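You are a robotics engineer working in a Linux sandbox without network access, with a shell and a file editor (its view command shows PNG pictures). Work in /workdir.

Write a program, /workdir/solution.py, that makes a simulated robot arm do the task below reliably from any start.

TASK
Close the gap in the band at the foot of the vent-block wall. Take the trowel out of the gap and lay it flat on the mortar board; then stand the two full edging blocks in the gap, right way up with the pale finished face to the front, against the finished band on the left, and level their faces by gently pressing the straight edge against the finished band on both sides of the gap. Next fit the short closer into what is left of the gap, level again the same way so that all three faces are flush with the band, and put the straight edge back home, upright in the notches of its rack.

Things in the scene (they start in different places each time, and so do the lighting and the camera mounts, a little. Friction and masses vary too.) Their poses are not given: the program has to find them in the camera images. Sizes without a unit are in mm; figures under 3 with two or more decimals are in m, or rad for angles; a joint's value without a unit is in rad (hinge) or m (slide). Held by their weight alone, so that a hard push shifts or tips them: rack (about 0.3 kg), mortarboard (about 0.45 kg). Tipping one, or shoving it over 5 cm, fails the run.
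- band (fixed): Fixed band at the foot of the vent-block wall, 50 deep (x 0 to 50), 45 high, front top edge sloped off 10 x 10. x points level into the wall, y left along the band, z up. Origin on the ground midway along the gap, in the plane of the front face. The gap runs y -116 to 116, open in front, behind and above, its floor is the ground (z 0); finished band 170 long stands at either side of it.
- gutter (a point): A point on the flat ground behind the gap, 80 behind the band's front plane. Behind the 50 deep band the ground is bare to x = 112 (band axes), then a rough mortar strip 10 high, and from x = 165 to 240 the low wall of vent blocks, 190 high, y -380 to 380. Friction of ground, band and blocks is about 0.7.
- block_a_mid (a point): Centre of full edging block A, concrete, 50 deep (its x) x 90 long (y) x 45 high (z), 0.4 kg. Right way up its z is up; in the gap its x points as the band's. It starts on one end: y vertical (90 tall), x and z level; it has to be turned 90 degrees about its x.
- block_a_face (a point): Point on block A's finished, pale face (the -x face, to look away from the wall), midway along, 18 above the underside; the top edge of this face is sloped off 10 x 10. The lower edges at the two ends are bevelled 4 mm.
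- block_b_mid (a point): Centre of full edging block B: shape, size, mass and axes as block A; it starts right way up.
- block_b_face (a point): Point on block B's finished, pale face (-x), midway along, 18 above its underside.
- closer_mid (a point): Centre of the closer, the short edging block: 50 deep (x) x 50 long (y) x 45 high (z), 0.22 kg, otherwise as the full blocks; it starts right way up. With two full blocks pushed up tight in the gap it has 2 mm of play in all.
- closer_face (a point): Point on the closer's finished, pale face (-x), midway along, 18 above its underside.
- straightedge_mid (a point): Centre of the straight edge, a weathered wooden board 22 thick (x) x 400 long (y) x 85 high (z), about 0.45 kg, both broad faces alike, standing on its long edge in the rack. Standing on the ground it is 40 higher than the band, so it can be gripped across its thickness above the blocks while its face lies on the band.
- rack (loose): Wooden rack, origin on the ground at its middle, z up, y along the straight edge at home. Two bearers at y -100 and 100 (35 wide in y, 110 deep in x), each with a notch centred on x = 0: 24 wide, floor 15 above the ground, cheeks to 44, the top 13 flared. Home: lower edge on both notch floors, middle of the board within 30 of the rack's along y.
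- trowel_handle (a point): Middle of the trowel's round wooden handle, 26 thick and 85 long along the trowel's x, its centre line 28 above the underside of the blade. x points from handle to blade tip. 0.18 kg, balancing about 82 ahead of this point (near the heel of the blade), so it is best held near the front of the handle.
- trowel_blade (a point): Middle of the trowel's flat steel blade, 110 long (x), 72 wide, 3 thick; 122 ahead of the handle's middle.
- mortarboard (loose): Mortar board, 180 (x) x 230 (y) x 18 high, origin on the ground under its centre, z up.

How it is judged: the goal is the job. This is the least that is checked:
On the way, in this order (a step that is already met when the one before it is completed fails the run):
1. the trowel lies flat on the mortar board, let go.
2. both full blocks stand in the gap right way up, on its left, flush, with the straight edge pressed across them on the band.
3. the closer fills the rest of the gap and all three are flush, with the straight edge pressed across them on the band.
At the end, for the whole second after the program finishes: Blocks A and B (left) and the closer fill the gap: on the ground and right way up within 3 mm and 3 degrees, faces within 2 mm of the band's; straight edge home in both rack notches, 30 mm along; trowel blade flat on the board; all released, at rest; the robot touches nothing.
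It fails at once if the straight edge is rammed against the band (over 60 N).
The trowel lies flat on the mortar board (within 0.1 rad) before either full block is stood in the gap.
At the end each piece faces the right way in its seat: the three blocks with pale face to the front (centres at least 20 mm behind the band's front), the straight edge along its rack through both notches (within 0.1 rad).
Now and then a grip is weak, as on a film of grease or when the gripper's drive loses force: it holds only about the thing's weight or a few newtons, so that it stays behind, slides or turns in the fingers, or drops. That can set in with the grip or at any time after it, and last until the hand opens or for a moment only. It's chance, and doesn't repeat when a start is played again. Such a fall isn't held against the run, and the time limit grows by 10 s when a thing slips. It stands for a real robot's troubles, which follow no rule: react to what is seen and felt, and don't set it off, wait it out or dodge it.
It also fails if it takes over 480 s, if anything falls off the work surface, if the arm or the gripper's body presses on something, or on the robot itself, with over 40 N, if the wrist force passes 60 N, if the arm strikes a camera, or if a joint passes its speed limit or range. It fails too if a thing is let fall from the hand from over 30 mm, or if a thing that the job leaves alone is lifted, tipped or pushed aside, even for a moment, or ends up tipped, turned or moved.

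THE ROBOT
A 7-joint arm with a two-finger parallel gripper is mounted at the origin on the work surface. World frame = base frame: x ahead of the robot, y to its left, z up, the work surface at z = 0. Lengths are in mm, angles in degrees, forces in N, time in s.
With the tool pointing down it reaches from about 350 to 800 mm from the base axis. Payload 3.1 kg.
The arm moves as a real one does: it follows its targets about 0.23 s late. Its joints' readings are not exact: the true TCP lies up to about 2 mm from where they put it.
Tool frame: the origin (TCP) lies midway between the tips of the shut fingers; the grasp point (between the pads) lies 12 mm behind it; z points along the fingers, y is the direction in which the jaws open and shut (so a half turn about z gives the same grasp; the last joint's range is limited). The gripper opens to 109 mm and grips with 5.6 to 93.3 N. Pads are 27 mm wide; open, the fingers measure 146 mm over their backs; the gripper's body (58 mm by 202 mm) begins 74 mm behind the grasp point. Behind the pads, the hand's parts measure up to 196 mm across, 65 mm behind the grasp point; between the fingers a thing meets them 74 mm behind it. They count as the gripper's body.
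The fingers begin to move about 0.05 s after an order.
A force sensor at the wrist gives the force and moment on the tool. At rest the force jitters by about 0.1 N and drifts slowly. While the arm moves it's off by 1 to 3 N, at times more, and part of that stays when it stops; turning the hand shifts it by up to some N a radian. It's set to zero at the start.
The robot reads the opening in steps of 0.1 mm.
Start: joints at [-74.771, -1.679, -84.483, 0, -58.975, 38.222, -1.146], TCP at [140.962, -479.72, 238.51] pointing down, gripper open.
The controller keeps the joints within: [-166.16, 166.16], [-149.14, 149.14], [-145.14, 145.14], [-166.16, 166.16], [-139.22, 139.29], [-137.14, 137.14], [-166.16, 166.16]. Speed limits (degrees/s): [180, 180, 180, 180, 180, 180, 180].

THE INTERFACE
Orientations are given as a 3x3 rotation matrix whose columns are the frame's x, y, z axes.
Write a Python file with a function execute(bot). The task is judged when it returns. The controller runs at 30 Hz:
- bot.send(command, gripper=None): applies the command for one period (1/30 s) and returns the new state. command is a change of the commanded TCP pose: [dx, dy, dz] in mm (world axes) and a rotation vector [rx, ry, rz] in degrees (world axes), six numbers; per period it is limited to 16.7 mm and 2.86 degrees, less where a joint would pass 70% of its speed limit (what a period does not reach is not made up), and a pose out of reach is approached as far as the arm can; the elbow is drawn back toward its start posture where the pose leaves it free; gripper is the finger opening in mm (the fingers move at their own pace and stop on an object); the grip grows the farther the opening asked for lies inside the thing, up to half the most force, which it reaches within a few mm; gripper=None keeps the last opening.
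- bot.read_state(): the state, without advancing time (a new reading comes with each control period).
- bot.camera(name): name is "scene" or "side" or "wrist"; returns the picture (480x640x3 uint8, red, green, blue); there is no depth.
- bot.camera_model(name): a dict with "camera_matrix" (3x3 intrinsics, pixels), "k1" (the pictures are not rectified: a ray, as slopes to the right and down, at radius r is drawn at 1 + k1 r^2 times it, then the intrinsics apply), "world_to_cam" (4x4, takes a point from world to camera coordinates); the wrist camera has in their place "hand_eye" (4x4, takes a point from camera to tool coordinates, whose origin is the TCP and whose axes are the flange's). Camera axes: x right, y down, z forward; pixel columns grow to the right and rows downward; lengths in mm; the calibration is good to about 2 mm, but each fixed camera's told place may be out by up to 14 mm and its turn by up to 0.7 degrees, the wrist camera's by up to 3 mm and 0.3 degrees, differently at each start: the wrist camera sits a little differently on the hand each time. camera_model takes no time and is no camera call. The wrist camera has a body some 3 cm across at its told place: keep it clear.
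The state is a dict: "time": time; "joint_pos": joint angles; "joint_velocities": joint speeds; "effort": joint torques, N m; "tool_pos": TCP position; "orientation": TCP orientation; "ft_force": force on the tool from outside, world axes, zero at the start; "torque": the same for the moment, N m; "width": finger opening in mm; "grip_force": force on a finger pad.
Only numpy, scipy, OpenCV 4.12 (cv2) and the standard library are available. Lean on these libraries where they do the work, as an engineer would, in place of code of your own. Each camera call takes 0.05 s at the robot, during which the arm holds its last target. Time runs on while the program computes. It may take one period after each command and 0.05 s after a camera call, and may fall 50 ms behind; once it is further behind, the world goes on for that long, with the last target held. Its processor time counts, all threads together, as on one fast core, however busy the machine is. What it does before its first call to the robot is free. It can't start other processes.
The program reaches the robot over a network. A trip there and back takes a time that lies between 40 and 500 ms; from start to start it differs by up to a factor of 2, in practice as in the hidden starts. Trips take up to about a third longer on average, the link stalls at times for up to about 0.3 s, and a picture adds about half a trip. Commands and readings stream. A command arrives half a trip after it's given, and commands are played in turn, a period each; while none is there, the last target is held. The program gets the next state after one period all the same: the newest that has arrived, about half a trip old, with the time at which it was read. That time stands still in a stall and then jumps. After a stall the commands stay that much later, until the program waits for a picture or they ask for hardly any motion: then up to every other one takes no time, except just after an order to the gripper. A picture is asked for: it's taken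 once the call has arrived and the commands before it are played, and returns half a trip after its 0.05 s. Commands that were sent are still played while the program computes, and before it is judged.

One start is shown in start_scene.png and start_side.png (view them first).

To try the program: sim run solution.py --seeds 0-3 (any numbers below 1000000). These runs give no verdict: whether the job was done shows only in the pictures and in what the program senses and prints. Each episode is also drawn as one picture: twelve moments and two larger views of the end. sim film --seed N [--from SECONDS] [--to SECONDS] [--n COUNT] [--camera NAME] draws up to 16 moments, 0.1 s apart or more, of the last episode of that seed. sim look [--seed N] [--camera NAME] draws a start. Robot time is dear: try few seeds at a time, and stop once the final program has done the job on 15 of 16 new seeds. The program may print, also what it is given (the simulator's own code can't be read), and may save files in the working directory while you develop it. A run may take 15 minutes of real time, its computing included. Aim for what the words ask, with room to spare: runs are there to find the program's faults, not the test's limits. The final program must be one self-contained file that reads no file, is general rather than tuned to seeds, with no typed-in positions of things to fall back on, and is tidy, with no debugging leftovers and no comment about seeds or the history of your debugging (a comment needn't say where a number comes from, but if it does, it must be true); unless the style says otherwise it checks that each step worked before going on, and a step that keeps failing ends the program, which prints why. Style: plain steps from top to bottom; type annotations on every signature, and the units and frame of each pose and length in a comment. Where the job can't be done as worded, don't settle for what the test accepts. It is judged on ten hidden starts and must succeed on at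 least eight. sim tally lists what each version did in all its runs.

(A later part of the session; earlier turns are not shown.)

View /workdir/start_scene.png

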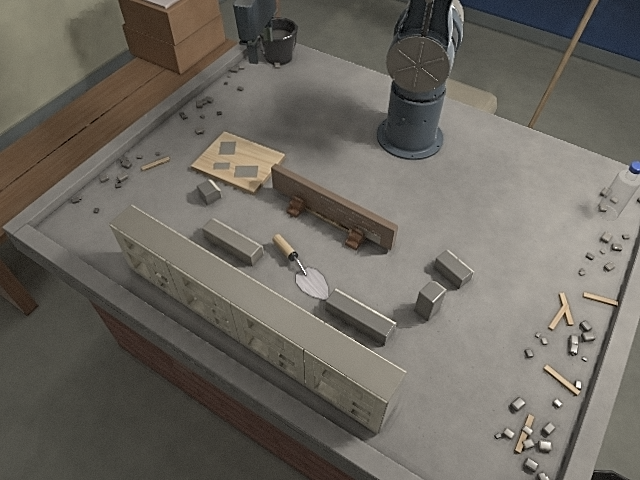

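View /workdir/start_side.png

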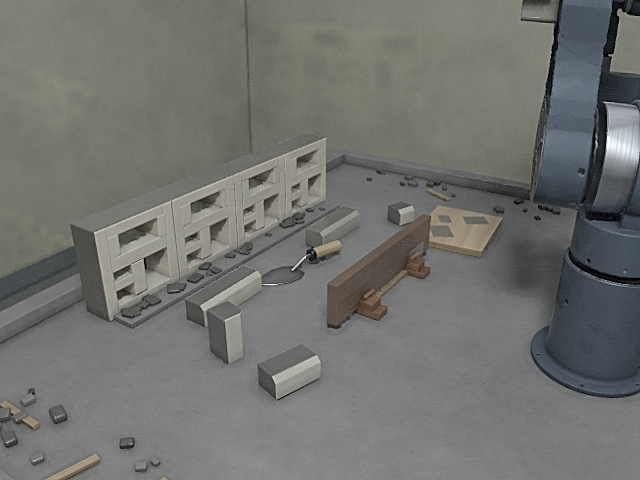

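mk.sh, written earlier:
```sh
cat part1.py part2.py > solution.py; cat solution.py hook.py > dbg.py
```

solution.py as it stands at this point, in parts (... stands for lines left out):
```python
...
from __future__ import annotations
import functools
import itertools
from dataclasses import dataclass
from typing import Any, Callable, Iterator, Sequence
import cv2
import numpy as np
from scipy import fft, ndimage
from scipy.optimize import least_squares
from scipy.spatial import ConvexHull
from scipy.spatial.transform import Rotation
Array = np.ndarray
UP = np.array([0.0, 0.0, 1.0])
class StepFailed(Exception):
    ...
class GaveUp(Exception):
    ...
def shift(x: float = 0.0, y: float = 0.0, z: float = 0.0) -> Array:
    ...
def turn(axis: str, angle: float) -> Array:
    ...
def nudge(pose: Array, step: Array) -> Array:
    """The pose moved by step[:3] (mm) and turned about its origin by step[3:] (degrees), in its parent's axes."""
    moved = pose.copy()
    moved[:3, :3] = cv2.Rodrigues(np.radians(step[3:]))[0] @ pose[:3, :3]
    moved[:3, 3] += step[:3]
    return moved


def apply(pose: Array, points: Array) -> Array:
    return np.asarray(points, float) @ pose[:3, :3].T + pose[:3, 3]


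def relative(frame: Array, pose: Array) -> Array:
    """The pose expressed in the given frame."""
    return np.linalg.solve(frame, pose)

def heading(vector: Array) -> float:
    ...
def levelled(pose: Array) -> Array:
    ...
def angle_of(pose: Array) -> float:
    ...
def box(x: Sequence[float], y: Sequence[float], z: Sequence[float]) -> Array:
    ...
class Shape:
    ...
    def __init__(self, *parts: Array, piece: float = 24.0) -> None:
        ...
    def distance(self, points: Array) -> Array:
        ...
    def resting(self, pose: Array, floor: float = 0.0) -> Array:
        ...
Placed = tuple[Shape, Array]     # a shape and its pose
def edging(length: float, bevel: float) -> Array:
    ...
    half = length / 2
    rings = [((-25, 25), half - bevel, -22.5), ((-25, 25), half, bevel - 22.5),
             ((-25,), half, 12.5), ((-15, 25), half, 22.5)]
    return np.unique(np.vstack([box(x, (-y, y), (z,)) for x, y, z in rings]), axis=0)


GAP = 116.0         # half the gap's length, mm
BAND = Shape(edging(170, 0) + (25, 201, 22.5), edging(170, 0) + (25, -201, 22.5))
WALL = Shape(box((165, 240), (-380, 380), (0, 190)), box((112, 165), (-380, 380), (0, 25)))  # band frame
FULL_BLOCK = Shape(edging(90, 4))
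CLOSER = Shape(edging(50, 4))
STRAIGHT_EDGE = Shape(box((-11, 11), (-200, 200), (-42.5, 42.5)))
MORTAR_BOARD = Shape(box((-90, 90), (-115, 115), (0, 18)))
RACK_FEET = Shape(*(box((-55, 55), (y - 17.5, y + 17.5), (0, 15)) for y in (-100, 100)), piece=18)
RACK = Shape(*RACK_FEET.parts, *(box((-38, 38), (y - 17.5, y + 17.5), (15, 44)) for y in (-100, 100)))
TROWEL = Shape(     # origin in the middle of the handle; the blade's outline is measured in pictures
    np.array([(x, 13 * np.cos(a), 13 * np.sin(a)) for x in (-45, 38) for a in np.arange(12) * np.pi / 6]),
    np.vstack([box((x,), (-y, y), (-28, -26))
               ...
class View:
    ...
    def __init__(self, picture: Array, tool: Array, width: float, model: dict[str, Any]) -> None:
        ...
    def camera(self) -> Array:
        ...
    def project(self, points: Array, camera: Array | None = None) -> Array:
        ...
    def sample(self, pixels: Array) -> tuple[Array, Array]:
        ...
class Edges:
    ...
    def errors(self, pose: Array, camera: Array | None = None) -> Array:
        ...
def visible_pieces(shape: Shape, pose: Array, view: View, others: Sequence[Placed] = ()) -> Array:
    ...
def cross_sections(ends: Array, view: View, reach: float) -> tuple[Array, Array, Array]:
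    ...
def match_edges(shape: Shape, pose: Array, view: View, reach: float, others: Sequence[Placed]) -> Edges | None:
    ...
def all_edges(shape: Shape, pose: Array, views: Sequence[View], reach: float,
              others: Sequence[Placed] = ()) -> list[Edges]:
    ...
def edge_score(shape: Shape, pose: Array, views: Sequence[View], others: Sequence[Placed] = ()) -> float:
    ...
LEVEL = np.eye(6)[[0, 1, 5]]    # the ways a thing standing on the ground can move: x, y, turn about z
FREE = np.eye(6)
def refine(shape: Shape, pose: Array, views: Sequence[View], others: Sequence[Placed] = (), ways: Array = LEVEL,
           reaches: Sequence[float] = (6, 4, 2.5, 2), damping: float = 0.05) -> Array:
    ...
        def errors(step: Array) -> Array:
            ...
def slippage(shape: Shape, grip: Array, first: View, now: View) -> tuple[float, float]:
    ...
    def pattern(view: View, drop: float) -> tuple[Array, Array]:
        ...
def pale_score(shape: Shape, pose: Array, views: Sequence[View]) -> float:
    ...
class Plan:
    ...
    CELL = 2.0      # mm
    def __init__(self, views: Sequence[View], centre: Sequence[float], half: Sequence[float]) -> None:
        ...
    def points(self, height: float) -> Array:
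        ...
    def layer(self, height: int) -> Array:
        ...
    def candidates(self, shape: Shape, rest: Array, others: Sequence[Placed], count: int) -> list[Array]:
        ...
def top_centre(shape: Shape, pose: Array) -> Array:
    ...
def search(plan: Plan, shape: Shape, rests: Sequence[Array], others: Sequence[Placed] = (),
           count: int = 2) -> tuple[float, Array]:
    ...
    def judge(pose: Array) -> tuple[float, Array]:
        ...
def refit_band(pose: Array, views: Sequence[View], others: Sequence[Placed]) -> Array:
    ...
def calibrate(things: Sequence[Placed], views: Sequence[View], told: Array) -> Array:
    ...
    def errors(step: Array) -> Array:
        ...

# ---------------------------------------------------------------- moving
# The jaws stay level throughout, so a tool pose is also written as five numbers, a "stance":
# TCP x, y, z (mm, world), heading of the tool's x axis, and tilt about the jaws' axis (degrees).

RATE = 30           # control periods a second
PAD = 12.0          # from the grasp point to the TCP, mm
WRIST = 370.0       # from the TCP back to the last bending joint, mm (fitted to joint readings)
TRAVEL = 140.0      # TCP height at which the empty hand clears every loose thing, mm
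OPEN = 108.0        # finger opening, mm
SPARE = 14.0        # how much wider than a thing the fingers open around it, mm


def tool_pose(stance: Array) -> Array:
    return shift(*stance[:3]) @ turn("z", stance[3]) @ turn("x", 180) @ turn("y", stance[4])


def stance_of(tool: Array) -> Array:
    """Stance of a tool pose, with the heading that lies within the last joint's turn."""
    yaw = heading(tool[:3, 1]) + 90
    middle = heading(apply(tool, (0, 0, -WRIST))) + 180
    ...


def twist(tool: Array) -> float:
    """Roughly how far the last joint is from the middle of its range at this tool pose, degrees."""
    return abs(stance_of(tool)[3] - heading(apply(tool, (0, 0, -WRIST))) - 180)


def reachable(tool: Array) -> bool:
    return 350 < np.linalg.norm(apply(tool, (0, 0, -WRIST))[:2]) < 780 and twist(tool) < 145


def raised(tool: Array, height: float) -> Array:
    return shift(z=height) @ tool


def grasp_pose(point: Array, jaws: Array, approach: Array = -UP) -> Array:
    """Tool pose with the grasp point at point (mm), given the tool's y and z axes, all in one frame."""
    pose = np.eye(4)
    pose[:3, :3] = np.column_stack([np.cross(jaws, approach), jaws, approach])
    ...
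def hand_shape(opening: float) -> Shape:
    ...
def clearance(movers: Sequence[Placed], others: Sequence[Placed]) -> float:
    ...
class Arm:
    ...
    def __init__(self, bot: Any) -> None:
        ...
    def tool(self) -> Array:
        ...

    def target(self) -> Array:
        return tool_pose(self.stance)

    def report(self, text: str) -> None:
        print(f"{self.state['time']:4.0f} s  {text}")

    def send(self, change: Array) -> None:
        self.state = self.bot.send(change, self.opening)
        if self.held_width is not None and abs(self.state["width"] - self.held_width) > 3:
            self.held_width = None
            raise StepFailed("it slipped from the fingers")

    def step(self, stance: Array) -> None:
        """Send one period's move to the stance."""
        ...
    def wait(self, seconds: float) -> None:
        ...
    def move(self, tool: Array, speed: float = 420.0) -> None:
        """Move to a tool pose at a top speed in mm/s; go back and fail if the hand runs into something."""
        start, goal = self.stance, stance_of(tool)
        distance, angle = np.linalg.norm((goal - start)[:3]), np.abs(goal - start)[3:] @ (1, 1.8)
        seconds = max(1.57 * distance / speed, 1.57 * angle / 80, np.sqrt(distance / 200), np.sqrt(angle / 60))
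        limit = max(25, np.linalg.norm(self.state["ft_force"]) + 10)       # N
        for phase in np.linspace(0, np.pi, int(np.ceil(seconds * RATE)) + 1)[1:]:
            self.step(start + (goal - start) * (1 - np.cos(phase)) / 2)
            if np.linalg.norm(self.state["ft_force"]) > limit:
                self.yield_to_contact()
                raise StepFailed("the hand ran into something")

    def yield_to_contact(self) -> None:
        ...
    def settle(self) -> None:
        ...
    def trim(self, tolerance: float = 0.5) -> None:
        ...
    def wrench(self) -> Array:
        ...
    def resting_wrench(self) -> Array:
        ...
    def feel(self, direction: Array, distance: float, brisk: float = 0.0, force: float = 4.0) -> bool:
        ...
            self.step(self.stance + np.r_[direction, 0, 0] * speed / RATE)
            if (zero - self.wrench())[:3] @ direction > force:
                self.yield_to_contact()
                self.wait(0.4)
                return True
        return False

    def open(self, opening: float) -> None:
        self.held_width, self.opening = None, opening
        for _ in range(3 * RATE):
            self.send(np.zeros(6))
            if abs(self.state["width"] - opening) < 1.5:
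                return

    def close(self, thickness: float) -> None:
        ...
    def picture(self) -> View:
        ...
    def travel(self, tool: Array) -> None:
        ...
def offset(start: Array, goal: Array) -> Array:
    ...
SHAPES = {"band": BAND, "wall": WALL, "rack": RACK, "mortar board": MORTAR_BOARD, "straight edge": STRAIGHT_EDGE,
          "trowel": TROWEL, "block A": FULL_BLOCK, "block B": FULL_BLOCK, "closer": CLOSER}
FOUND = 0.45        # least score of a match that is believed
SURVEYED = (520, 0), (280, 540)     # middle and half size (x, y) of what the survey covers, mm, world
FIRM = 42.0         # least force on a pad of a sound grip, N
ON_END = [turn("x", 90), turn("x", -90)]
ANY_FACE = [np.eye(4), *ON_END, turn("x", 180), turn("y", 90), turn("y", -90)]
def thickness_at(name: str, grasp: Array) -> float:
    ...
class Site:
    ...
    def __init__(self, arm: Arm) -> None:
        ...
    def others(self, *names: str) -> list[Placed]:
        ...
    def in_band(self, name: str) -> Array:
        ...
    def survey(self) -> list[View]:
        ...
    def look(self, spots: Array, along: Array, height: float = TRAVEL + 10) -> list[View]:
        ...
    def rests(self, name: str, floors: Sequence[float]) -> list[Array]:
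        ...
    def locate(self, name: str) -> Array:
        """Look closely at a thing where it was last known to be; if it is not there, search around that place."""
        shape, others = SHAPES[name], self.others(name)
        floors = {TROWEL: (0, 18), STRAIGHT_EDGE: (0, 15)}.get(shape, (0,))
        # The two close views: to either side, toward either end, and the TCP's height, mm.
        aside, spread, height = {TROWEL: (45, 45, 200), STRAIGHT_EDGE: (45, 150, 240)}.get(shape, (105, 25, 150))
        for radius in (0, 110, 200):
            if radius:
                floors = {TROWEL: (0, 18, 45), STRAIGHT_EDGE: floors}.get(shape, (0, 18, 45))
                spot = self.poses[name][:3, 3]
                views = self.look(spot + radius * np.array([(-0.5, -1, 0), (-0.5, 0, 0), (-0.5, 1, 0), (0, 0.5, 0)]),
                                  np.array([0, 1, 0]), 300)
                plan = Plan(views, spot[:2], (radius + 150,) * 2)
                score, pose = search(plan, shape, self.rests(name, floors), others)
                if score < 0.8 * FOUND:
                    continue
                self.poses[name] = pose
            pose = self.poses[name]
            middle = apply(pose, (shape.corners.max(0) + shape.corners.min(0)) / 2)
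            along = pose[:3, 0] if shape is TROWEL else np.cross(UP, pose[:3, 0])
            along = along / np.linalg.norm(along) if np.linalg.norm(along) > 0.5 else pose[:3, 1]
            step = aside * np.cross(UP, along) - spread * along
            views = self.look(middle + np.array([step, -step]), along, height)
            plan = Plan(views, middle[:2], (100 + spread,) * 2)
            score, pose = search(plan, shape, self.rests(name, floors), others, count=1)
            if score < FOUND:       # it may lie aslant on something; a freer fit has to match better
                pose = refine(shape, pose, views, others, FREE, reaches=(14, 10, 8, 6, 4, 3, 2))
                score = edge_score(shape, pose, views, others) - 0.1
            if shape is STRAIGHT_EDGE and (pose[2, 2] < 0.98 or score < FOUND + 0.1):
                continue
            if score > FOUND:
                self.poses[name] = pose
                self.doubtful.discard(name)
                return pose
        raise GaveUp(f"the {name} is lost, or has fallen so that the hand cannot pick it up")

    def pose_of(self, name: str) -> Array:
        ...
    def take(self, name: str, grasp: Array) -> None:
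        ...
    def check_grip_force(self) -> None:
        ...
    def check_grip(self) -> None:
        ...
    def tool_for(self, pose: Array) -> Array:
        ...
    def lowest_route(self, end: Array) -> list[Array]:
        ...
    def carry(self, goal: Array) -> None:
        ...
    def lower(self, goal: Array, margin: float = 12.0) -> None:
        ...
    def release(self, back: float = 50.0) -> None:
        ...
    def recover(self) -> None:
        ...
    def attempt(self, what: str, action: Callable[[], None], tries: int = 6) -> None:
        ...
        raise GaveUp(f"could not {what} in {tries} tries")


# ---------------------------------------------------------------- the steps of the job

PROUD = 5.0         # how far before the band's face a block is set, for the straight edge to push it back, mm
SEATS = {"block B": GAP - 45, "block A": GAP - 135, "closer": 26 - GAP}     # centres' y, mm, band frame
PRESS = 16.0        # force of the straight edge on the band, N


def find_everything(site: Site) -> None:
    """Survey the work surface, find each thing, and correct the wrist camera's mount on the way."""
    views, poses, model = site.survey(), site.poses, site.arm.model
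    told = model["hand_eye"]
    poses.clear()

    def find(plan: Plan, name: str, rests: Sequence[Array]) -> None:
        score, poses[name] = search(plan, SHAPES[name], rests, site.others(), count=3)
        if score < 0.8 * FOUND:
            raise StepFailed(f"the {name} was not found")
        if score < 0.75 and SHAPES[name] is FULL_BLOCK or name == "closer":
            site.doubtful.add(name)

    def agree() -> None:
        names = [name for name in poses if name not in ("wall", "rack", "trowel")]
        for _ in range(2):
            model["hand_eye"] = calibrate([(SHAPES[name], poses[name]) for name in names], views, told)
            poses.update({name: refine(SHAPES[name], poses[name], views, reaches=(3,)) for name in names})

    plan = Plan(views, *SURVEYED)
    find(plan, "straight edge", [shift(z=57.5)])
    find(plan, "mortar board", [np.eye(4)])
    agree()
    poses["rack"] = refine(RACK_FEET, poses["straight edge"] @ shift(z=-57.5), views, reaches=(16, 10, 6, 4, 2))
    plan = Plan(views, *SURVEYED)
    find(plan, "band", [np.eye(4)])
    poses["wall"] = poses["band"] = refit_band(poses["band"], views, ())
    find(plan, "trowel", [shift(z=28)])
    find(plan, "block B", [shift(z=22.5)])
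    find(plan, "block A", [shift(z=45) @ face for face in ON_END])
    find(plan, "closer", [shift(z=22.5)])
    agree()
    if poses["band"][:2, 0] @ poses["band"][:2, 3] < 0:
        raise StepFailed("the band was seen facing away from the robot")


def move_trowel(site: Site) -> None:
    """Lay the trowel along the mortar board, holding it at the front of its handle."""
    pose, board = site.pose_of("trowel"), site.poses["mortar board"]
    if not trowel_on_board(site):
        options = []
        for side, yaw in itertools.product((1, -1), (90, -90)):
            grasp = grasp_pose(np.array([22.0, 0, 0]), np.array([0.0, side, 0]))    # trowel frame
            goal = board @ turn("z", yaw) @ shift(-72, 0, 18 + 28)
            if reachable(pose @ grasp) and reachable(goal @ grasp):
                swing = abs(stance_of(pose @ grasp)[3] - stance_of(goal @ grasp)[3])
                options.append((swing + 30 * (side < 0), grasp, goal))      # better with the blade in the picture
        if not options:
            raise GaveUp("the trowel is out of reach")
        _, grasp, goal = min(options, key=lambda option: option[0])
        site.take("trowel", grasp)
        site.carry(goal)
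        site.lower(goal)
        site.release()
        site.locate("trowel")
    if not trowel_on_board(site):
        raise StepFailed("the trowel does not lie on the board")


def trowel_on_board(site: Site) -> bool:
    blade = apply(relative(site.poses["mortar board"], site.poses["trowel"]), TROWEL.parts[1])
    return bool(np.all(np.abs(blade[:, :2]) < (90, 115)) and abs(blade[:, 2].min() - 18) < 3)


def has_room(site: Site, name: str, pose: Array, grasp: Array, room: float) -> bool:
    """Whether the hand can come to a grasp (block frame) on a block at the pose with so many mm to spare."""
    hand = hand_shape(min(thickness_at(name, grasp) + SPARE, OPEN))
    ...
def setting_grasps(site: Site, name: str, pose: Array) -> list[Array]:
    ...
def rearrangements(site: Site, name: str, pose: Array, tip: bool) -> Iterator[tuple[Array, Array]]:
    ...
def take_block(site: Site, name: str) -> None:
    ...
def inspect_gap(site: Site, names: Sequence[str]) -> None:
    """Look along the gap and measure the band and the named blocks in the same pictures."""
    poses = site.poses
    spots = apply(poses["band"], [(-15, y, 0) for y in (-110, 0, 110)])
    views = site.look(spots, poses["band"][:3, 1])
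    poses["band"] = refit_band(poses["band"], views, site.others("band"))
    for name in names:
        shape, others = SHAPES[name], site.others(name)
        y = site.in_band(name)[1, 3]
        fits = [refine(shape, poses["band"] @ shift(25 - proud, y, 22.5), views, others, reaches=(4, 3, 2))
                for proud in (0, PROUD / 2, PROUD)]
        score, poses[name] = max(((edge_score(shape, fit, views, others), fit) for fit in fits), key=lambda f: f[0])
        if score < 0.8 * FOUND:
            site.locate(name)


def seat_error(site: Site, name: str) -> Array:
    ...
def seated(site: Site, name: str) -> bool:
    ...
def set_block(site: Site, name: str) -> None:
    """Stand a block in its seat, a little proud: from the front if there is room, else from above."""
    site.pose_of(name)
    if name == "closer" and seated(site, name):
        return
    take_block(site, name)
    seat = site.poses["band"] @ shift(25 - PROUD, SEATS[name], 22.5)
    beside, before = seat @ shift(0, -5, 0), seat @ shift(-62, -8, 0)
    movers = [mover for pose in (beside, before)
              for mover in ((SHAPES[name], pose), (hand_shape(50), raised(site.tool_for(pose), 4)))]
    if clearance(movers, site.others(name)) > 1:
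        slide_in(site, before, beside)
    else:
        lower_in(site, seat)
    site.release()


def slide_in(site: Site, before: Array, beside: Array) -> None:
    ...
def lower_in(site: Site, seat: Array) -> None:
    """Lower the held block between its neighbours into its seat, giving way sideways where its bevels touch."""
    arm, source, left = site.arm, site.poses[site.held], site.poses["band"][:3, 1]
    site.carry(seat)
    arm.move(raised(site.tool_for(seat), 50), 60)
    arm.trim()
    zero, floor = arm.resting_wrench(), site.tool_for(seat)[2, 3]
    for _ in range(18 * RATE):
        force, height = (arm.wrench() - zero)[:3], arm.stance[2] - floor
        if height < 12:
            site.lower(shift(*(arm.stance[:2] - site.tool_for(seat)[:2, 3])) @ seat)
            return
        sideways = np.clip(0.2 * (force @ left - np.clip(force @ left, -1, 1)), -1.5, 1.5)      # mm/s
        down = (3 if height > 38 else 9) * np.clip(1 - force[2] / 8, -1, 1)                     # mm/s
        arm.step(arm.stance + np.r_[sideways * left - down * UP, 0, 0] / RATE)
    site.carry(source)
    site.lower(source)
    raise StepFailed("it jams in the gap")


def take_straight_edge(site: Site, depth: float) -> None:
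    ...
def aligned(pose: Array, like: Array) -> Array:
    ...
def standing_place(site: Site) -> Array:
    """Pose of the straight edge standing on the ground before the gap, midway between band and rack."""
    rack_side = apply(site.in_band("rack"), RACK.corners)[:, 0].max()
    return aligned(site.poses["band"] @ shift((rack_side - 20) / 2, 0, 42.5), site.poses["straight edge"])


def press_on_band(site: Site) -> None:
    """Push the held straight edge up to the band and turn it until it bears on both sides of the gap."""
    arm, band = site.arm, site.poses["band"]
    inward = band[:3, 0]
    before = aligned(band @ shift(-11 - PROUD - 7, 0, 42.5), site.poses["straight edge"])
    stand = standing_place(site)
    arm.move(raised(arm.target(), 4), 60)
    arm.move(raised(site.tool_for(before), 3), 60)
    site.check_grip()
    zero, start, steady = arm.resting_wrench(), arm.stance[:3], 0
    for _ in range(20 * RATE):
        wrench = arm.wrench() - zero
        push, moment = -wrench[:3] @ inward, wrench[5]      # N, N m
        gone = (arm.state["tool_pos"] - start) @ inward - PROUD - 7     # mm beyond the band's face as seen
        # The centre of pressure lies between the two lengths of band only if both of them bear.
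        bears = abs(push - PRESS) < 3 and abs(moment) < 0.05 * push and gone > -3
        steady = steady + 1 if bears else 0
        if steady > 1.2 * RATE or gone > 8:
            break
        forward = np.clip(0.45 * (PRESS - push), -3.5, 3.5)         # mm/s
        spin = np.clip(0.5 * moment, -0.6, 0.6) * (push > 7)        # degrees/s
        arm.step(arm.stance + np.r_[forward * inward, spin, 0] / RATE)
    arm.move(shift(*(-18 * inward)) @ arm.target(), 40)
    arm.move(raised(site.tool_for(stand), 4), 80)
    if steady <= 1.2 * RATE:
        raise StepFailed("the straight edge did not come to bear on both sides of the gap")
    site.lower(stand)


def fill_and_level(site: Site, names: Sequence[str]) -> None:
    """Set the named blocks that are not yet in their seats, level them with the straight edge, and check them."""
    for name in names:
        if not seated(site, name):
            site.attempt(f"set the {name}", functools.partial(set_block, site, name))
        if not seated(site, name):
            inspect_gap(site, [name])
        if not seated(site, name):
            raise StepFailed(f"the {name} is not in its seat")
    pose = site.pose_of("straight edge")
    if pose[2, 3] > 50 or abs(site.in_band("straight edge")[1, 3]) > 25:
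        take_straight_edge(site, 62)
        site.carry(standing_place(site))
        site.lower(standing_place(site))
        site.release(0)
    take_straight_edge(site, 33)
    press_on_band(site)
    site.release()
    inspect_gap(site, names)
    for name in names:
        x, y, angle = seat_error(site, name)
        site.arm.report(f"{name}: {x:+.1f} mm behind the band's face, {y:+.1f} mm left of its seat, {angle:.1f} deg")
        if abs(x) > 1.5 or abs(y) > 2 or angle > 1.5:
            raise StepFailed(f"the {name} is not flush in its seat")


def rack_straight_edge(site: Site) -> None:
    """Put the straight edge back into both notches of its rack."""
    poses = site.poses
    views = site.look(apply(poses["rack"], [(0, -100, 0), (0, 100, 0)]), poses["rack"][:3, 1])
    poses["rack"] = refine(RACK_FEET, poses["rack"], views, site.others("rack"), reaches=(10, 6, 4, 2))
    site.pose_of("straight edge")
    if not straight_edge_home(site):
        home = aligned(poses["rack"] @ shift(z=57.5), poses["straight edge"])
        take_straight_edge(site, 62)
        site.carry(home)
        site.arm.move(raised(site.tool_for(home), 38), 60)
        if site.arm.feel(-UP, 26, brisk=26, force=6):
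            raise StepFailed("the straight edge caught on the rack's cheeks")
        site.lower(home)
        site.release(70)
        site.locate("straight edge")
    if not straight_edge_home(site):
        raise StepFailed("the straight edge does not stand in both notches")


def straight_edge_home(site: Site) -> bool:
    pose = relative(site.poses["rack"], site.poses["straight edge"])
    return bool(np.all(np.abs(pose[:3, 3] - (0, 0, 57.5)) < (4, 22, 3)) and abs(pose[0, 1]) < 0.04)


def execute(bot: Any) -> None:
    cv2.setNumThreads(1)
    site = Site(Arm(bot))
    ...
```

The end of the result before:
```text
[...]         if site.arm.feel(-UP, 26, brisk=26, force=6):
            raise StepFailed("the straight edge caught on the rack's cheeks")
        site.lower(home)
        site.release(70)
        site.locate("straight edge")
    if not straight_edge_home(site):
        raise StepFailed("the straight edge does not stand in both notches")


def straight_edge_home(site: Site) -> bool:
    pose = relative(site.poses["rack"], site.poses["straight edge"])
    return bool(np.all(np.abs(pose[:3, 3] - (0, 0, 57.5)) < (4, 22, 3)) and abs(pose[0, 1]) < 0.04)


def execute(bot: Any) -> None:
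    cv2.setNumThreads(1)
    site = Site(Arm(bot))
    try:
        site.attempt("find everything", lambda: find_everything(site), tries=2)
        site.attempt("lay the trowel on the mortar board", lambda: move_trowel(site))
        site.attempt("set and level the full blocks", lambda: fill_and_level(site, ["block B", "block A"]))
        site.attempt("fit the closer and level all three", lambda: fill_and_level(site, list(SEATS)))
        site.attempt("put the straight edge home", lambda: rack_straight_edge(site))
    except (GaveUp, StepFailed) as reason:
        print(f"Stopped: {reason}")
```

```bash
cd /workdir; python3 - <<'E'
s=open('part2.py').read()
def rep(a,b,n=1):
    global s
    assert s.count(a)==n,(a,s.count(a)); s=s.replace(a,b)
rep("WRIST = 370.0       # from the TCP back to the last bending joint, mm (fitted to joint readings)","WRIST = 370.0       # from the TCP back to the last bending joint, mm (rounded from a fit to joint readings)")
rep("go back and fail if","give way and fail if")
rep('''def reachable(tool: Array) -> bool:
''','''def reachable(tool: Array) -> bool:
    """Whether the wrist lies at an easy distance from the base axis (mm) and the last joint has room."""
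''')
rep('''def raised(tool: Array, height: float) -> Array:
''','''def raised(tool: Array, height: float) -> Array:
    """The pose moved up by so many mm."""
''')
rep('''def tool_pose(stance: Array) -> Array:
''','''def tool_pose(stance: Array) -> Array:
    """The tool's pose at a stance."""
''')
rep('''    def open(self, opening: float) -> None:
''','''    def open(self, opening: float) -> None:
        """Open the fingers to so many mm."""
''')
rep('''    def send(self, change: Array) -> None:
''','''    def send(self, change: Array) -> None:
        """Send one period's change of the target (mm, degrees, world axes); fail if the held thing is lost."""
''')
rep('''        floors = {TROWEL: (0, 18), STRAIGHT_EDGE: (0, 15)}.get(shape, (0,))
''','''        floors = {TROWEL: (0, 18), STRAIGHT_EDGE: (0, 15)}.get(shape, (0,))     # ground, board, notch floor: mm
''')
rep("        for radius in (0, 110, 200):\n","        for radius in (0, 110, 200):    # mm around the last known place; a dropped thing may also lie on the band\n")
rep('''PRESS = 16.0        # force of the straight edge on the band, N
''','''PRESS = 16.0        # force of the straight edge on the band, N
HOME = shift(z=15 + 42.5)       # pose of the straight edge on the notch floors, rack frame
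DEEP, SHALLOW = 62.0, 33.0      # fingertips below the straight edge's top to carry it, and to clear the band, mm
''')
rep("[shift(z=57.5)]","[HOME]");rep('''poses["straight edge"] @ shift(z=-57.5), views, reaches=(16, 10, 6, 4, 2))''','''poses["straight edge"] @ np.linalg.inv(HOME), views, reaches=(16, 10, 6, 4, 2))''')
rep('''    poses["rack"] = refine(RACK_FEET, poses["straight edge"] @ np.linalg.inv(HOME), views, reaches=(16, 10, 6, 4, 2))''','''    below = poses["straight edge"] @ np.linalg.inv(HOME)
    poses["rack"] = refine(RACK_FEET, below, views, reaches=(16, 10, 6, 4, 2))''')
rep('''poses["rack"] @ shift(z=57.5)''','''poses["rack"] @ HOME''');rep("(0, 0, 57.5)","HOME[:3, 3]")
rep("take_straight_edge(site, 62)","take_straight_edge(site, DEEP)",2);rep("take_straight_edge(site, 33)","take_straight_edge(site, SHALLOW)")
rep('''[shift(z=28)]''','''[TROWEL.resting(np.eye(4))]''')
rep('''"block B", [shift(z=22.5)]''','''"block B", [FULL_BLOCK.resting(np.eye(4))]''');rep('''[shift(z=45) @ face for face in ON_END]''','''[FULL_BLOCK.resting(face) for face in ON_END]''');rep('''"closer", [shift(z=22.5)]''','''"closer", [CLOSER.resting(np.eye(4))]''')
rep('''        if score < 0.75 and SHAPES[name] is FULL_BLOCK or name == "closer":
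''','''        if name == "closer" or (SHAPES[name] is FULL_BLOCK and score < 0.75):   # a close fit, or a faint match
''')
rep('''shift(-72, 0, 18 + 28)
''','''shift(-72, 0, 18 + 28)      # mm: its whole length on the board
''')
rep('''def trowel_on_board(site: Site) -> bool:
''','''def trowel_on_board(site: Site) -> bool:
    """Whether the blade's corners (mm, board frame) lie within the board's top."""
''')
rep('''for y in (-110, 0, 110)])
''','''for y in (-110, 0, 110)])      # from mm in the band frame
''')
rep('''seat @ shift(-62, -8, 0)
''','''seat @ shift(-62, -8, 0)     # mm, band axes: right of it, in front of it
''')
rep('''(arm.wrench() - zero)[:3], arm.stance[2] - floor
''','''(arm.wrench() - zero)[:3], arm.stance[2] - floor       # N, world axes; mm above the seat
''')
rep('''    before = aligned(band @ shift(-11 - PROUD - 7, 0, 42.5), site.poses["straight edge"])
''','''    standoff = PROUD + 7        # from the straight edge's face to the band's when the push begins, mm
    before = aligned(band @ shift(-11 - standoff, 0, 42.5), site.poses["straight edge"])
''')
rep("@ inward - PROUD - 7 ","@ inward - standoff ")
rep('''RACK.corners)[:, 0].max()
''','''RACK.corners)[:, 0].max()       # mm, band frame
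''')
rep('''["straight edge"]")''','''x''',0)
rep('''[1, 3]) > 25:
''','''[1, 3]) > 25:    # mm: in the rack, or not before the gap
''')
rep('''site.tool_for(home), 38), 60)
''','''site.tool_for(home), 38), 60)      # mm: just above the cheeks
''')
rep('''def straight_edge_home(site: Site) -> bool:
''','''def straight_edge_home(site: Site) -> bool:
    """Whether the straight edge stands along the rack on its notch floors (tolerances in mm, rack frame)."""
''')
open('part2.py','w').write(s)
s=open('part1.py').read()
rep('''def apply(pose: Array, points: Array) -> Array:
''','''def apply(pose: Array, points: Array) -> Array:
    """Points (mm) taken from the pose's own frame to its parent's."""
''')
rep("BAND = Shape(","# All shapes are in mm in the thing's own frame, as the task gives it.\nBAND = Shape(")
open('part1.py','w').write(s)
E
sh mk.sh; awk 'length>120{print FILENAME": "FNR": "length}' solution.py; python3 - <<'E'
import ast
t=ast.parse(open('solution.py').read())
for n in ast.walk(t):
    if isinstance(n,ast.FunctionDef) and (n.returns is None or any(a.annotation is None and a.arg!='self' for a in n.args.args)): print('unannotated',n.name)
E
time sim run solution.py --seeds 100-107 > f1.txt; grep -v "drawn" f1.txt
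```

```text
seed 100: ran (348.27 s, 9.76 s of it while the program computed)
  peaks (forces smoothed over 0.04 s; joint_speed as a share of its limit): {'wrist_N': 16.88, 'joint_speed': 0.47}
  printed:
      37 s  done: find everything
      76 s  done: lay the trowel on the mortar board
     106 s  done: set the block B
     178 s  done: set the block A
     232 s  block B: -0.1 mm behind the band's face, +1.4 mm left of its seat, 0.3 deg
     232 s  block A: +0.1 mm behind the band's face, +0.7 mm left of its seat, 0.1 deg
     232 s  done: set and level the full blocks
     271 s  done: set the closer
     307 s  block B: -0.3 mm behind the band's face, +1.5 mm left of its seat, 0.3 deg
     307 s  block A: +0.1 mm behind the band's face, +0.4 mm left of its seat, 0.3 deg
     307 s  closer: +0.6 mm behind the band's face, -0.4 mm left of its seat, 0.2 deg
     307 s  done: fit the closer and level all three
     346 s  done: put the straight edge home
seed 101: ran (370.7 s, 9.89 s of it while the program computed)
  peaks (forces smoothed over 0.04 s; joint_speed as a share of its limit): {'wrist_N': 20.1, 'joint_speed': 0.53}
  printed:
      41 s  done: find everything
      81 s  done: lay the trowel on the mortar board
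     112 s  done: set the block B
     189 s  done: set the block A
     246 s  block B: -0.1 mm behind the band's face, -0.2 mm left of its seat, 0.3 deg
     246 s  block A: -0.0 mm behind the band's face, +1.1 mm left of its seat, 0.1 deg
     246 s  done: set and level the full blocks
     288 s  done: set the closer
     326 s  block B: -0.2 mm behind the band's face, -0.2 mm left of its seat, 0.3 deg
     326 s  block A: -0.0 mm behind the band's face, +0.6 mm left of its seat, 0.1 deg
     326 s  closer: +0.5 mm behind the band's face, +0.1 mm left of its seat, 0.3 deg
     326 s  done: fit the closer and level all three
     368 s  done: put the straight edge home
seed 102: ran (331.72 s, 9.88 s of it while the program computed)
  peaks (forces smoothed over 0.04 s; joint_speed as a share of its limit): {'wrist_N': 15.37, 'joint_speed': 0.47}
  printed:
      36 s  done: find everything
      73 s  done: lay the trowel on the mortar board
     102 s  done: set the block B
     171 s  done: set the block A
     222 s  block B: +0.1 mm behind the band's face, -0.0 mm left of its seat, 0.7 deg
     222 s  block A: +0.1 mm behind the band's face, +0.2 mm left of its seat, 0.0 deg
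     222 s  done: set and level the full blocks
     260 s  done: set the closer
     293 s  block B: -0.2 mm behind the band's face, -0.2 mm left of its seat, 0.1 deg
     293 s  block A: +0.1 mm behind the band's face, +0.1 mm left of its seat, 0.1 deg
     293 s  closer: +0.7 mm behind the band's face, -0.5 mm left of its seat, 0.0 deg
     293 s  done: fit the closer and level all three
     329 s  done: put the straight edge home
seed 103: ran (366.57 s, 9.76 s of it while the program computed)
  peaks (forces smoothed over 0.04 s; joint_speed as a share of its limit): {'wrist_N': 18.72, 'joint_speed': 0.48}
  printed:
      40 s  done: find everything
      80 s  done: lay the trowel on the mortar board
     113 s  done: set the block B
     123 s  weak grip on the block A (20 N), gripping again
     187 s  done: set the block A
     243 s  block B: -0.1 mm behind the band's face, -0.2 mm left of its seat, 0.3 deg
     243 s  block A: -0.1 mm behind the band's face, -0.4 mm left of its seat, 0.3 deg
     243 s  done: set and level the full blocks
     286 s  done: set the closer
     323 s  block B: -0.0 mm behind the band's face, -0.2 mm left of its seat, 0.1 deg
     323 s  block A: -0.1 mm behind the band's face, -0.6 mm left of its seat, 0.1 deg
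     323 s  closer: +0.3 mm behind the band's face, +0.0 mm left of its seat, 0.1 deg
     323 s  done: fit the closer and level all three
     364 s  done: put the straight edge home
seed 104: ran (347.09 s, 9.96 s of it while the program computed)
  peaks (forces smoothed over 0.04 s; joint_speed as a share of its limit): {'wrist_N': 16.06, 'joint_speed': 0.48}
  printed:
      36 s  done: find everything
      76 s  done: lay the trowel on the mortar board
     105 s  done: set the block B
     186 s  done: set the block A
     237 s  block B: +0.3 mm behind the band's face, -0.1 mm left of its seat, 0.2 deg
     237 s  block A: +0.4 mm behind the band's face, +0.1 mm left of its seat, 0.0 deg
     237 s  done: set and level the full blocks
     273 s  done: set the closer
     307 s  block B: -0.1 mm behind the band's face, -0.1 mm left of its seat, 0.5 deg
     307 s  block A: +0.4 mm behind the band's face, -0.5 mm left of its seat, 0.2 deg
     307 s  closer: +0.7 mm behind the band's face, +0.0 mm left of its seat, 0.1 deg
     307 s  done: fit the closer and level all three
     345 s  done: put the straight edge home
seed 105: ran (359.68 s, 11.67 s of it while the program computed)
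  peaks (forces smoothed over 0.04 s; joint_speed as a share of its limit): {'wrist_N': 18.02, 'joint_speed': 0.51}
  printed:
      39 s  done: find everything
      83 s  done: lay the trowel on the mortar board
     113 s  done: set the block B
     184 s  done: set the block A
     238 s  block B: +0.2 mm behind the band's face, -0.1 mm left of its seat, 0.3 deg
     238 s  block A: +0.3 mm behind the band's face, +0.5 mm left of its seat, 0.3 deg
     238 s  done: set and level the full blocks
     255 s  weak grip on the closer (18 N), gripping again
     282 s  done: set the closer
     317 s  block B: +0.3 mm behind the band's face, -0.2 mm left of its seat, 0.0 deg
     317 s  block A: +0.6 mm behind the band's face, -0.3 mm left of its seat, 0.4 deg
     317 s  closer: +0.7 mm behind the band's face, +0.7 mm left of its seat, 0.1 deg
     317 s  done: fit the closer and level all three
     357 s  done: put the straight edge home
seed 106: ran (338.13 s, 9.36 s of it while the program computed)
  peaks (forces smoothed over 0.04 s; joint_speed as a share of its limit): {'wrist_N': 15.63, 'joint_speed': 0.52}
  printed:
      36 s  done: find everything
      74 s  done: lay the trowel on the mortar board
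     104 s  done: set the block B
     175 s  done: set the block A
     225 s  block B: +0.0 mm behind the band's face, +0.1 mm left of its seat, 0.0 deg
     225 s  block A: -0.2 mm behind the band's face, +0.3 mm left of its seat, 0.0 deg
     225 s  done: set and level the full blocks
     262 s  done: set the closer
     296 s  block B: +0.0 mm behind the band's face, -0.1 mm left of its seat, 0.1 deg
     296 s  block A: +0.5 mm behind the band's face, +0.3 mm left of its seat, 0.3 deg
     296 s  closer: +0.7 mm behind the band's face, -0.2 mm left of its seat, 0.2 deg
     296 s  done: fit the closer and level all three
     309 s  weak grip on the straight edge (24 N), gripping again
     336 s  done: put the straight edge home
seed 107: ran (326.21 s, 9.68 s of it while the program computed)
  peaks (forces smoothed over 0.04 s; joint_speed as a share of its limit): {'wrist_N': 15.21, 'joint_speed': 0.48}
  printed:
      36 s  done: find everything
      70 s  done: lay the trowel on the mortar board
     100 s  done: set the block B
     165 s  done: set the block A
     214 s  block B: +0.0 mm behind the band's face, -0.2 mm left of its seat, 0.2 deg
     214 s  block A: +0.3 mm behind the band's face, +0.3 mm left of its seat, 0.1 deg
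     214 s  done: set and level the full blocks
     252 s  done: set the closer
     258 s  weak grip on the straight edge (22 N), gripping again
     287 s  block B: -0.1 mm behind the band's face, -0.2 mm left of its seat, 0.4 deg
     287 s  block A: +0.3 mm behind the band's face, +0.5 mm left of its seat, 0.1 deg
     287 s  closer: +0.5 mm behind the band's face, -0.2 mm left of its seat, 0.1 deg
     287 s  done: fit the closer and level all three
     324 s  done: put the straight edge home
8 run

real	15m34.956s
user	0m0.039s
sys	0m0.014s
```

```bash
cd /workdir; sim run solution.py --seeds 108-115 > f2.txt; grep -vE "drawn|done: (find|set the|lay|set and|fit)" f2.txt; python3 - <<'E'
import re,cv2,numpy as np
fs=re.findall(r'picture: (\S+)',open('f1.txt').read()+open('f2.txt').read());print(len(fs))
I=[]
for f in fs:
    im=cv2.imread(f)[675:,600:][90:390,40:560];cv2.putText(im,f.split('_')[-1][:-4],(5,25),0,.8,(0,255,255),2);I.append(im)
cv2.imwrite('m.png',np.vstack([np.hstack(I[i:i+4]) for i in range(0,16,4)]))
E
```

View /workdir/m.png

```text
seed 108: ran (324.82 s, 8.53 s of it while the program computed)
  peaks (forces smoothed over 0.04 s; joint_speed as a share of its limit): {'wrist_N': 15.3, 'joint_speed': 0.48}
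  printed:
     107 s  weak grip on the block A (14 N), gripping again
     215 s  block B: -0.0 mm behind the band's face, -0.1 mm left of its seat, 0.2 deg
     215 s  block A: -0.1 mm behind the band's face, -0.0 mm left of its seat, 0.2 deg
     285 s  block B: -0.0 mm behind the band's face, -0.1 mm left of its seat, 0.0 deg
     285 s  block A: -0.0 mm behind the band's face, -0.1 mm left of its seat, 0.1 deg
     285 s  closer: +0.1 mm behind the band's face, -0.3 mm left of its seat, 0.3 deg
     323 s  done: put the straight edge home
seed 109: stopped at 480.01 s: out of time (480.01 s, 12.4 s of it while the program computed)
  peaks (forces smoothed over 0.04 s; joint_speed as a share of its limit): {'wrist_N': 15.97, 'joint_speed': 0.52}
  printed:
     241 s  block B: +0.1 mm behind the band's face, -0.0 mm left of its seat, 0.2 deg
     241 s  block A: +0.2 mm behind the band's face, +0.3 mm left of its seat, 0.2 deg
     317 s  block B: +1.8 mm behind the band's face, -0.2 mm left of its seat, 1.3 deg
     317 s  failed to fit the closer and level all three: the block B is not flush in its seat
     327 s  failed to set the block B: it moved in the fingers
     362 s  failed to set the block B: it moved in the fingers
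     397 s  failed to set the block B: it moved in the fingers
seed 110: ran (350.27 s, 10.16 s of it while the program computed)
  peaks (forces smoothed over 0.04 s; joint_speed as a share of its limit): {'wrist_N': 16.97, 'joint_speed': 0.48}
  printed:
      55 s  weak grip on the trowel (5 N), gripping again
     234 s  block B: +0.2 mm behind the band's face, -0.2 mm left of its seat, 0.6 deg
     234 s  block A: +0.3 mm behind the band's face, +0.5 mm left of its seat, 0.3 deg
     309 s  block B: +0.1 mm behind the band's face, -0.3 mm left of its seat, 0.7 deg
     309 s  block A: +0.4 mm behind the band's face, +0.1 mm left of its seat, 0.1 deg
     309 s  closer: +0.7 mm behind the band's face, -0.4 mm left of its seat, 0.0 deg
     348 s  done: put the straight edge home
seed 111: ran (346.95 s, 11.35 s of it while the program computed)
  peaks (forces smoothed over 0.04 s; joint_speed as a share of its limit): {'wrist_N': 15.64, 'joint_speed': 0.53}
  printed:
     232 s  block B: -0.2 mm behind the band's face, -0.0 mm left of its seat, 0.1 deg
     232 s  block A: +0.1 mm behind the band's face, -0.1 mm left of its seat, 0.2 deg
     306 s  block B: +0.0 mm behind the band's face, -1.2 mm left of its seat, 0.1 deg
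     306 s  block A: +0.5 mm behind the band's face, -1.5 mm left of its seat, 0.7 deg
     306 s  closer: +0.3 mm behind the band's face, -0.6 mm left of its seat, 0.6 deg
     344 s  done: put the straight edge home
seed 112: ran (367.84 s, 10.18 s of it while the program computed)
  peaks (forces smoothed over 0.04 s; joint_speed as a share of its limit): {'wrist_N': 19.29, 'joint_speed': 0.52}
  printed:
      90 s  weak grip on the block B (37 N), gripping again
     246 s  block B: -0.1 mm behind the band's face, -0.4 mm left of its seat, 0.4 deg
     246 s  block A: +0.1 mm behind the band's face, -0.6 mm left of its seat, 0.0 deg
     325 s  block B: +0.1 mm behind the band's face, -0.1 mm left of its seat, 0.3 deg
     325 s  block A: +0.5 mm behind the band's face, -0.7 mm left of its seat, 0.0 deg
     325 s  closer: +0.8 mm behind the band's face, +0.1 mm left of its seat, 0.2 deg
     365 s  done: put the straight edge home
seed 113: ran (335.78 s, 10.68 s of it while the program computed)
  peaks (forces smoothed over 0.04 s; joint_speed as a share of its limit): {'wrist_N': 15.52, 'joint_speed': 0.51}
  printed:
     228 s  block B: -0.1 mm behind the band's face, -0.2 mm left of its seat, 0.0 deg
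     228 s  block A: -0.1 mm behind the band's face, -0.4 mm left of its seat, 0.1 deg
     296 s  block B: -0.2 mm behind the band's face, -0.1 mm left of its seat, 0.1 deg
     296 s  block A: -0.2 mm behind the band's face, -0.6 mm left of its seat, 0.2 deg
     296 s  closer: +0.3 mm behind the band's face, +0.2 mm left of its seat, 0.6 deg
     333 s  done: put the straight edge home
seed 114: ran (371.12 s, 9.61 s of it while the program computed)
  peaks (forces smoothed over 0.04 s; joint_speed as a share of its limit): {'wrist_N': 19.29, 'joint_speed': 0.48}
  printed:
     251 s  block B: -0.0 mm behind the band's face, -0.3 mm left of its seat, 0.2 deg
     251 s  block A: +0.1 mm behind the band's face, -0.2 mm left of its seat, 0.1 deg
     327 s  block B: +0.0 mm behind the band's face, -0.4 mm left of its seat, 0.4 deg
     327 s  block A: +0.2 mm behind the band's face, -1.1 mm left of its seat, 0.2 deg
     327 s  closer: +0.8 mm behind the band's face, -0.3 mm left of its seat, 0.3 deg
     369 s  done: put the straight edge home
seed 115: ran (353.37 s, 8.61 s of it while the program computed)
  peaks (forces smoothed over 0.04 s; joint_speed as a share of its limit): {'wrist_N': 17.92, 'joint_speed': 0.48}
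  printed:
     238 s  block B: +0.1 mm behind the band's face, -0.3 mm left of its seat, 0.5 deg
     238 s  block A: +0.4 mm behind the band's face, -0.4 mm left of its seat, 0.1 deg
     311 s  block B: -0.1 mm behind the band's face, -0.0 mm left of its seat, 0.2 deg
     311 s  block A: +0.4 mm behind the band's face, -0.3 mm left of its seat, 0.3 deg
     311 s  closer: +0.8 mm behind the band's face, +0.1 mm left of its seat, 0.4 deg
     351 s  done: put the straight edge home
8 run
16
```

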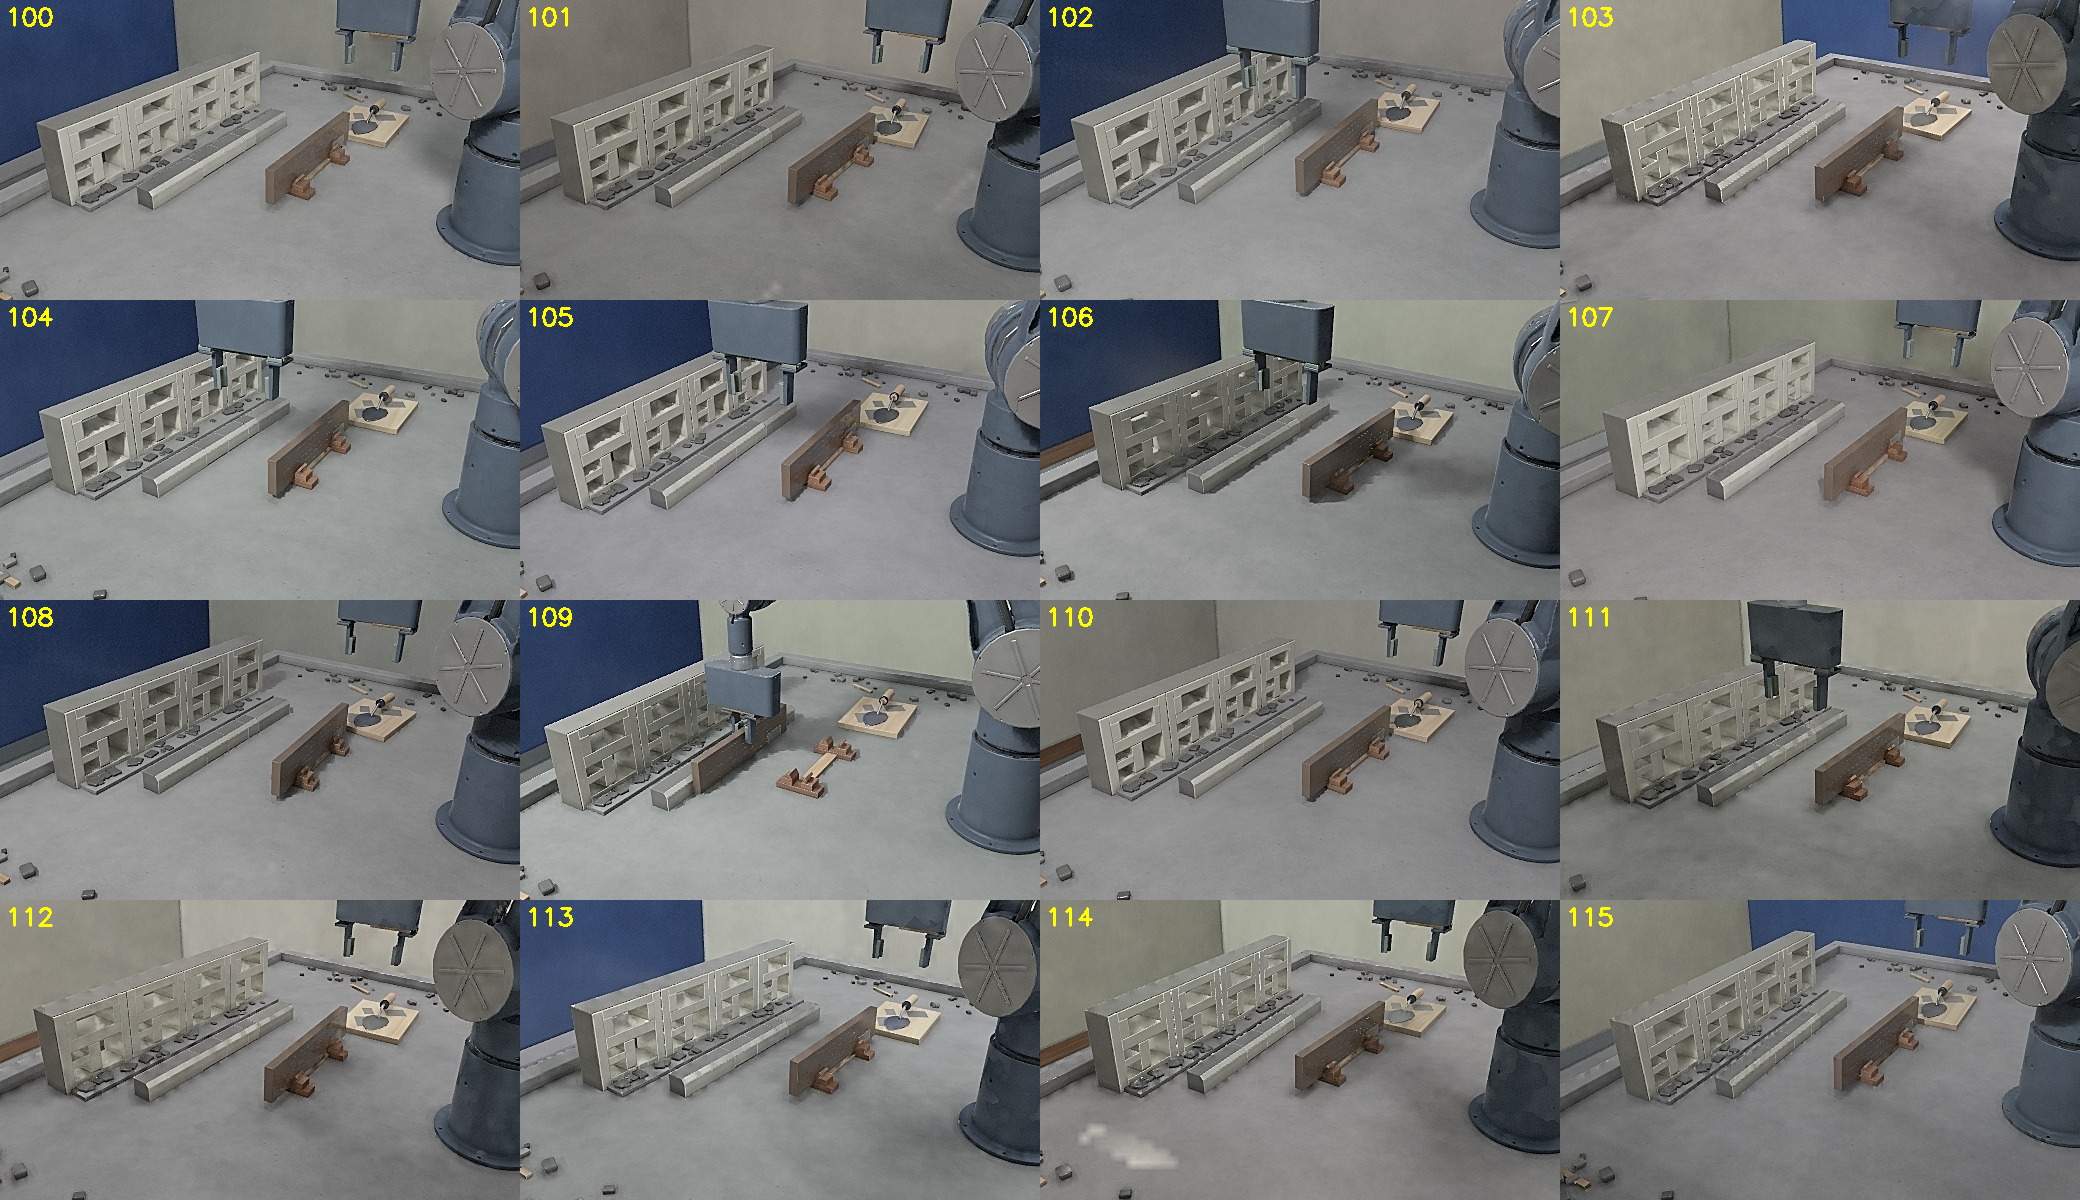

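```bash
cd /workdir; f=$(sim film --seed 109 --from 310 --to 328 --n 9 --camera wrist | grep -o '/workdir/\S*png' | tail -1); cp $f m.png; sim tally | tail -20; cat part1.py part2.py | cmp - solution.py && echo same; grep -nE "seed|debug|open\(f|pickle" solution.py
```

View /workdir/m.png

```text
versions 1-2: 3 runs
version 3, p2.py: 6 runs, on seeds 0-5; peak wrist force 2 N, highest fall 0 mm
version 4, p2.py: 6 runs, on seeds 0-5; peak wrist force 21 N, highest fall 0 mm
version 5, dbg.py: 1 runs, on seeds 0; peak wrist force 13 N, highest fall 0 mm
version 6, dbg.py: 1 runs, on seeds 0; peak wrist force 14 N, highest fall 0 mm
version 7, dbg.py: 2 runs, on seeds 1-2; peak wrist force 16 N, highest fall 0 mm
version 8, dbg.py: 4 runs, on seeds 3-6; peak wrist force 38 N, highest fall 0 mm
version 9, dbg.py: 4 runs, on seeds 4-5,7-8; peak wrist force 43 N, highest fall 0 mm
version 10, inj2.py: 1 runs, on seeds 10; peak wrist force 30 N, highest fall 18 mm
version 11, inj1.py: 1 runs, on seeds 9; peak wrist force 18 N, highest fall 16 mm
version 12, dbg.py: 3 runs, on seeds 11-13; peak wrist force 19 N, highest fall 0 mm
version 13, inj2.py: 1 runs, on seeds 9; peak wrist force 16 N, highest fall 39 mm
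version 14, solution.py as it stands: 16 runs, on seeds 100-115; peak wrist force 20 N, highest fall 0 mm
same
```

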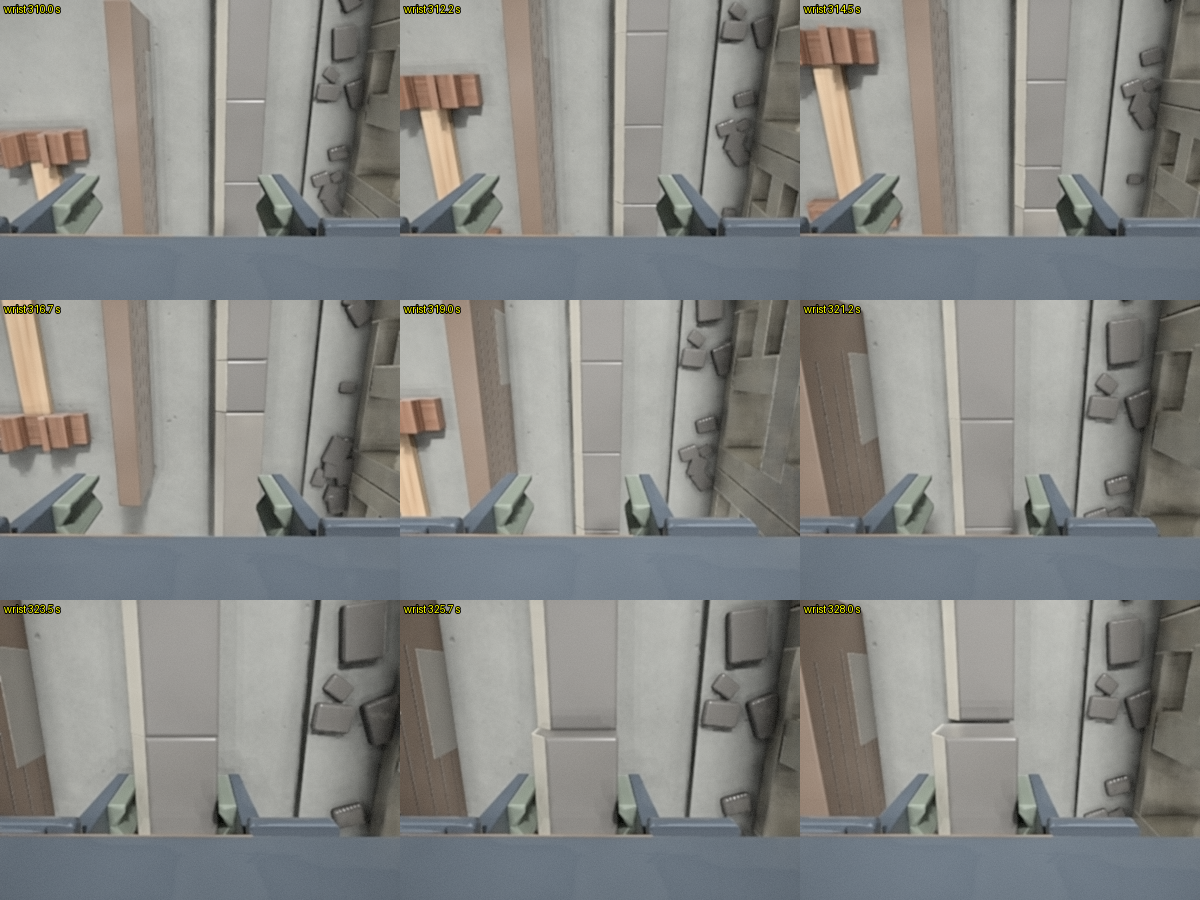

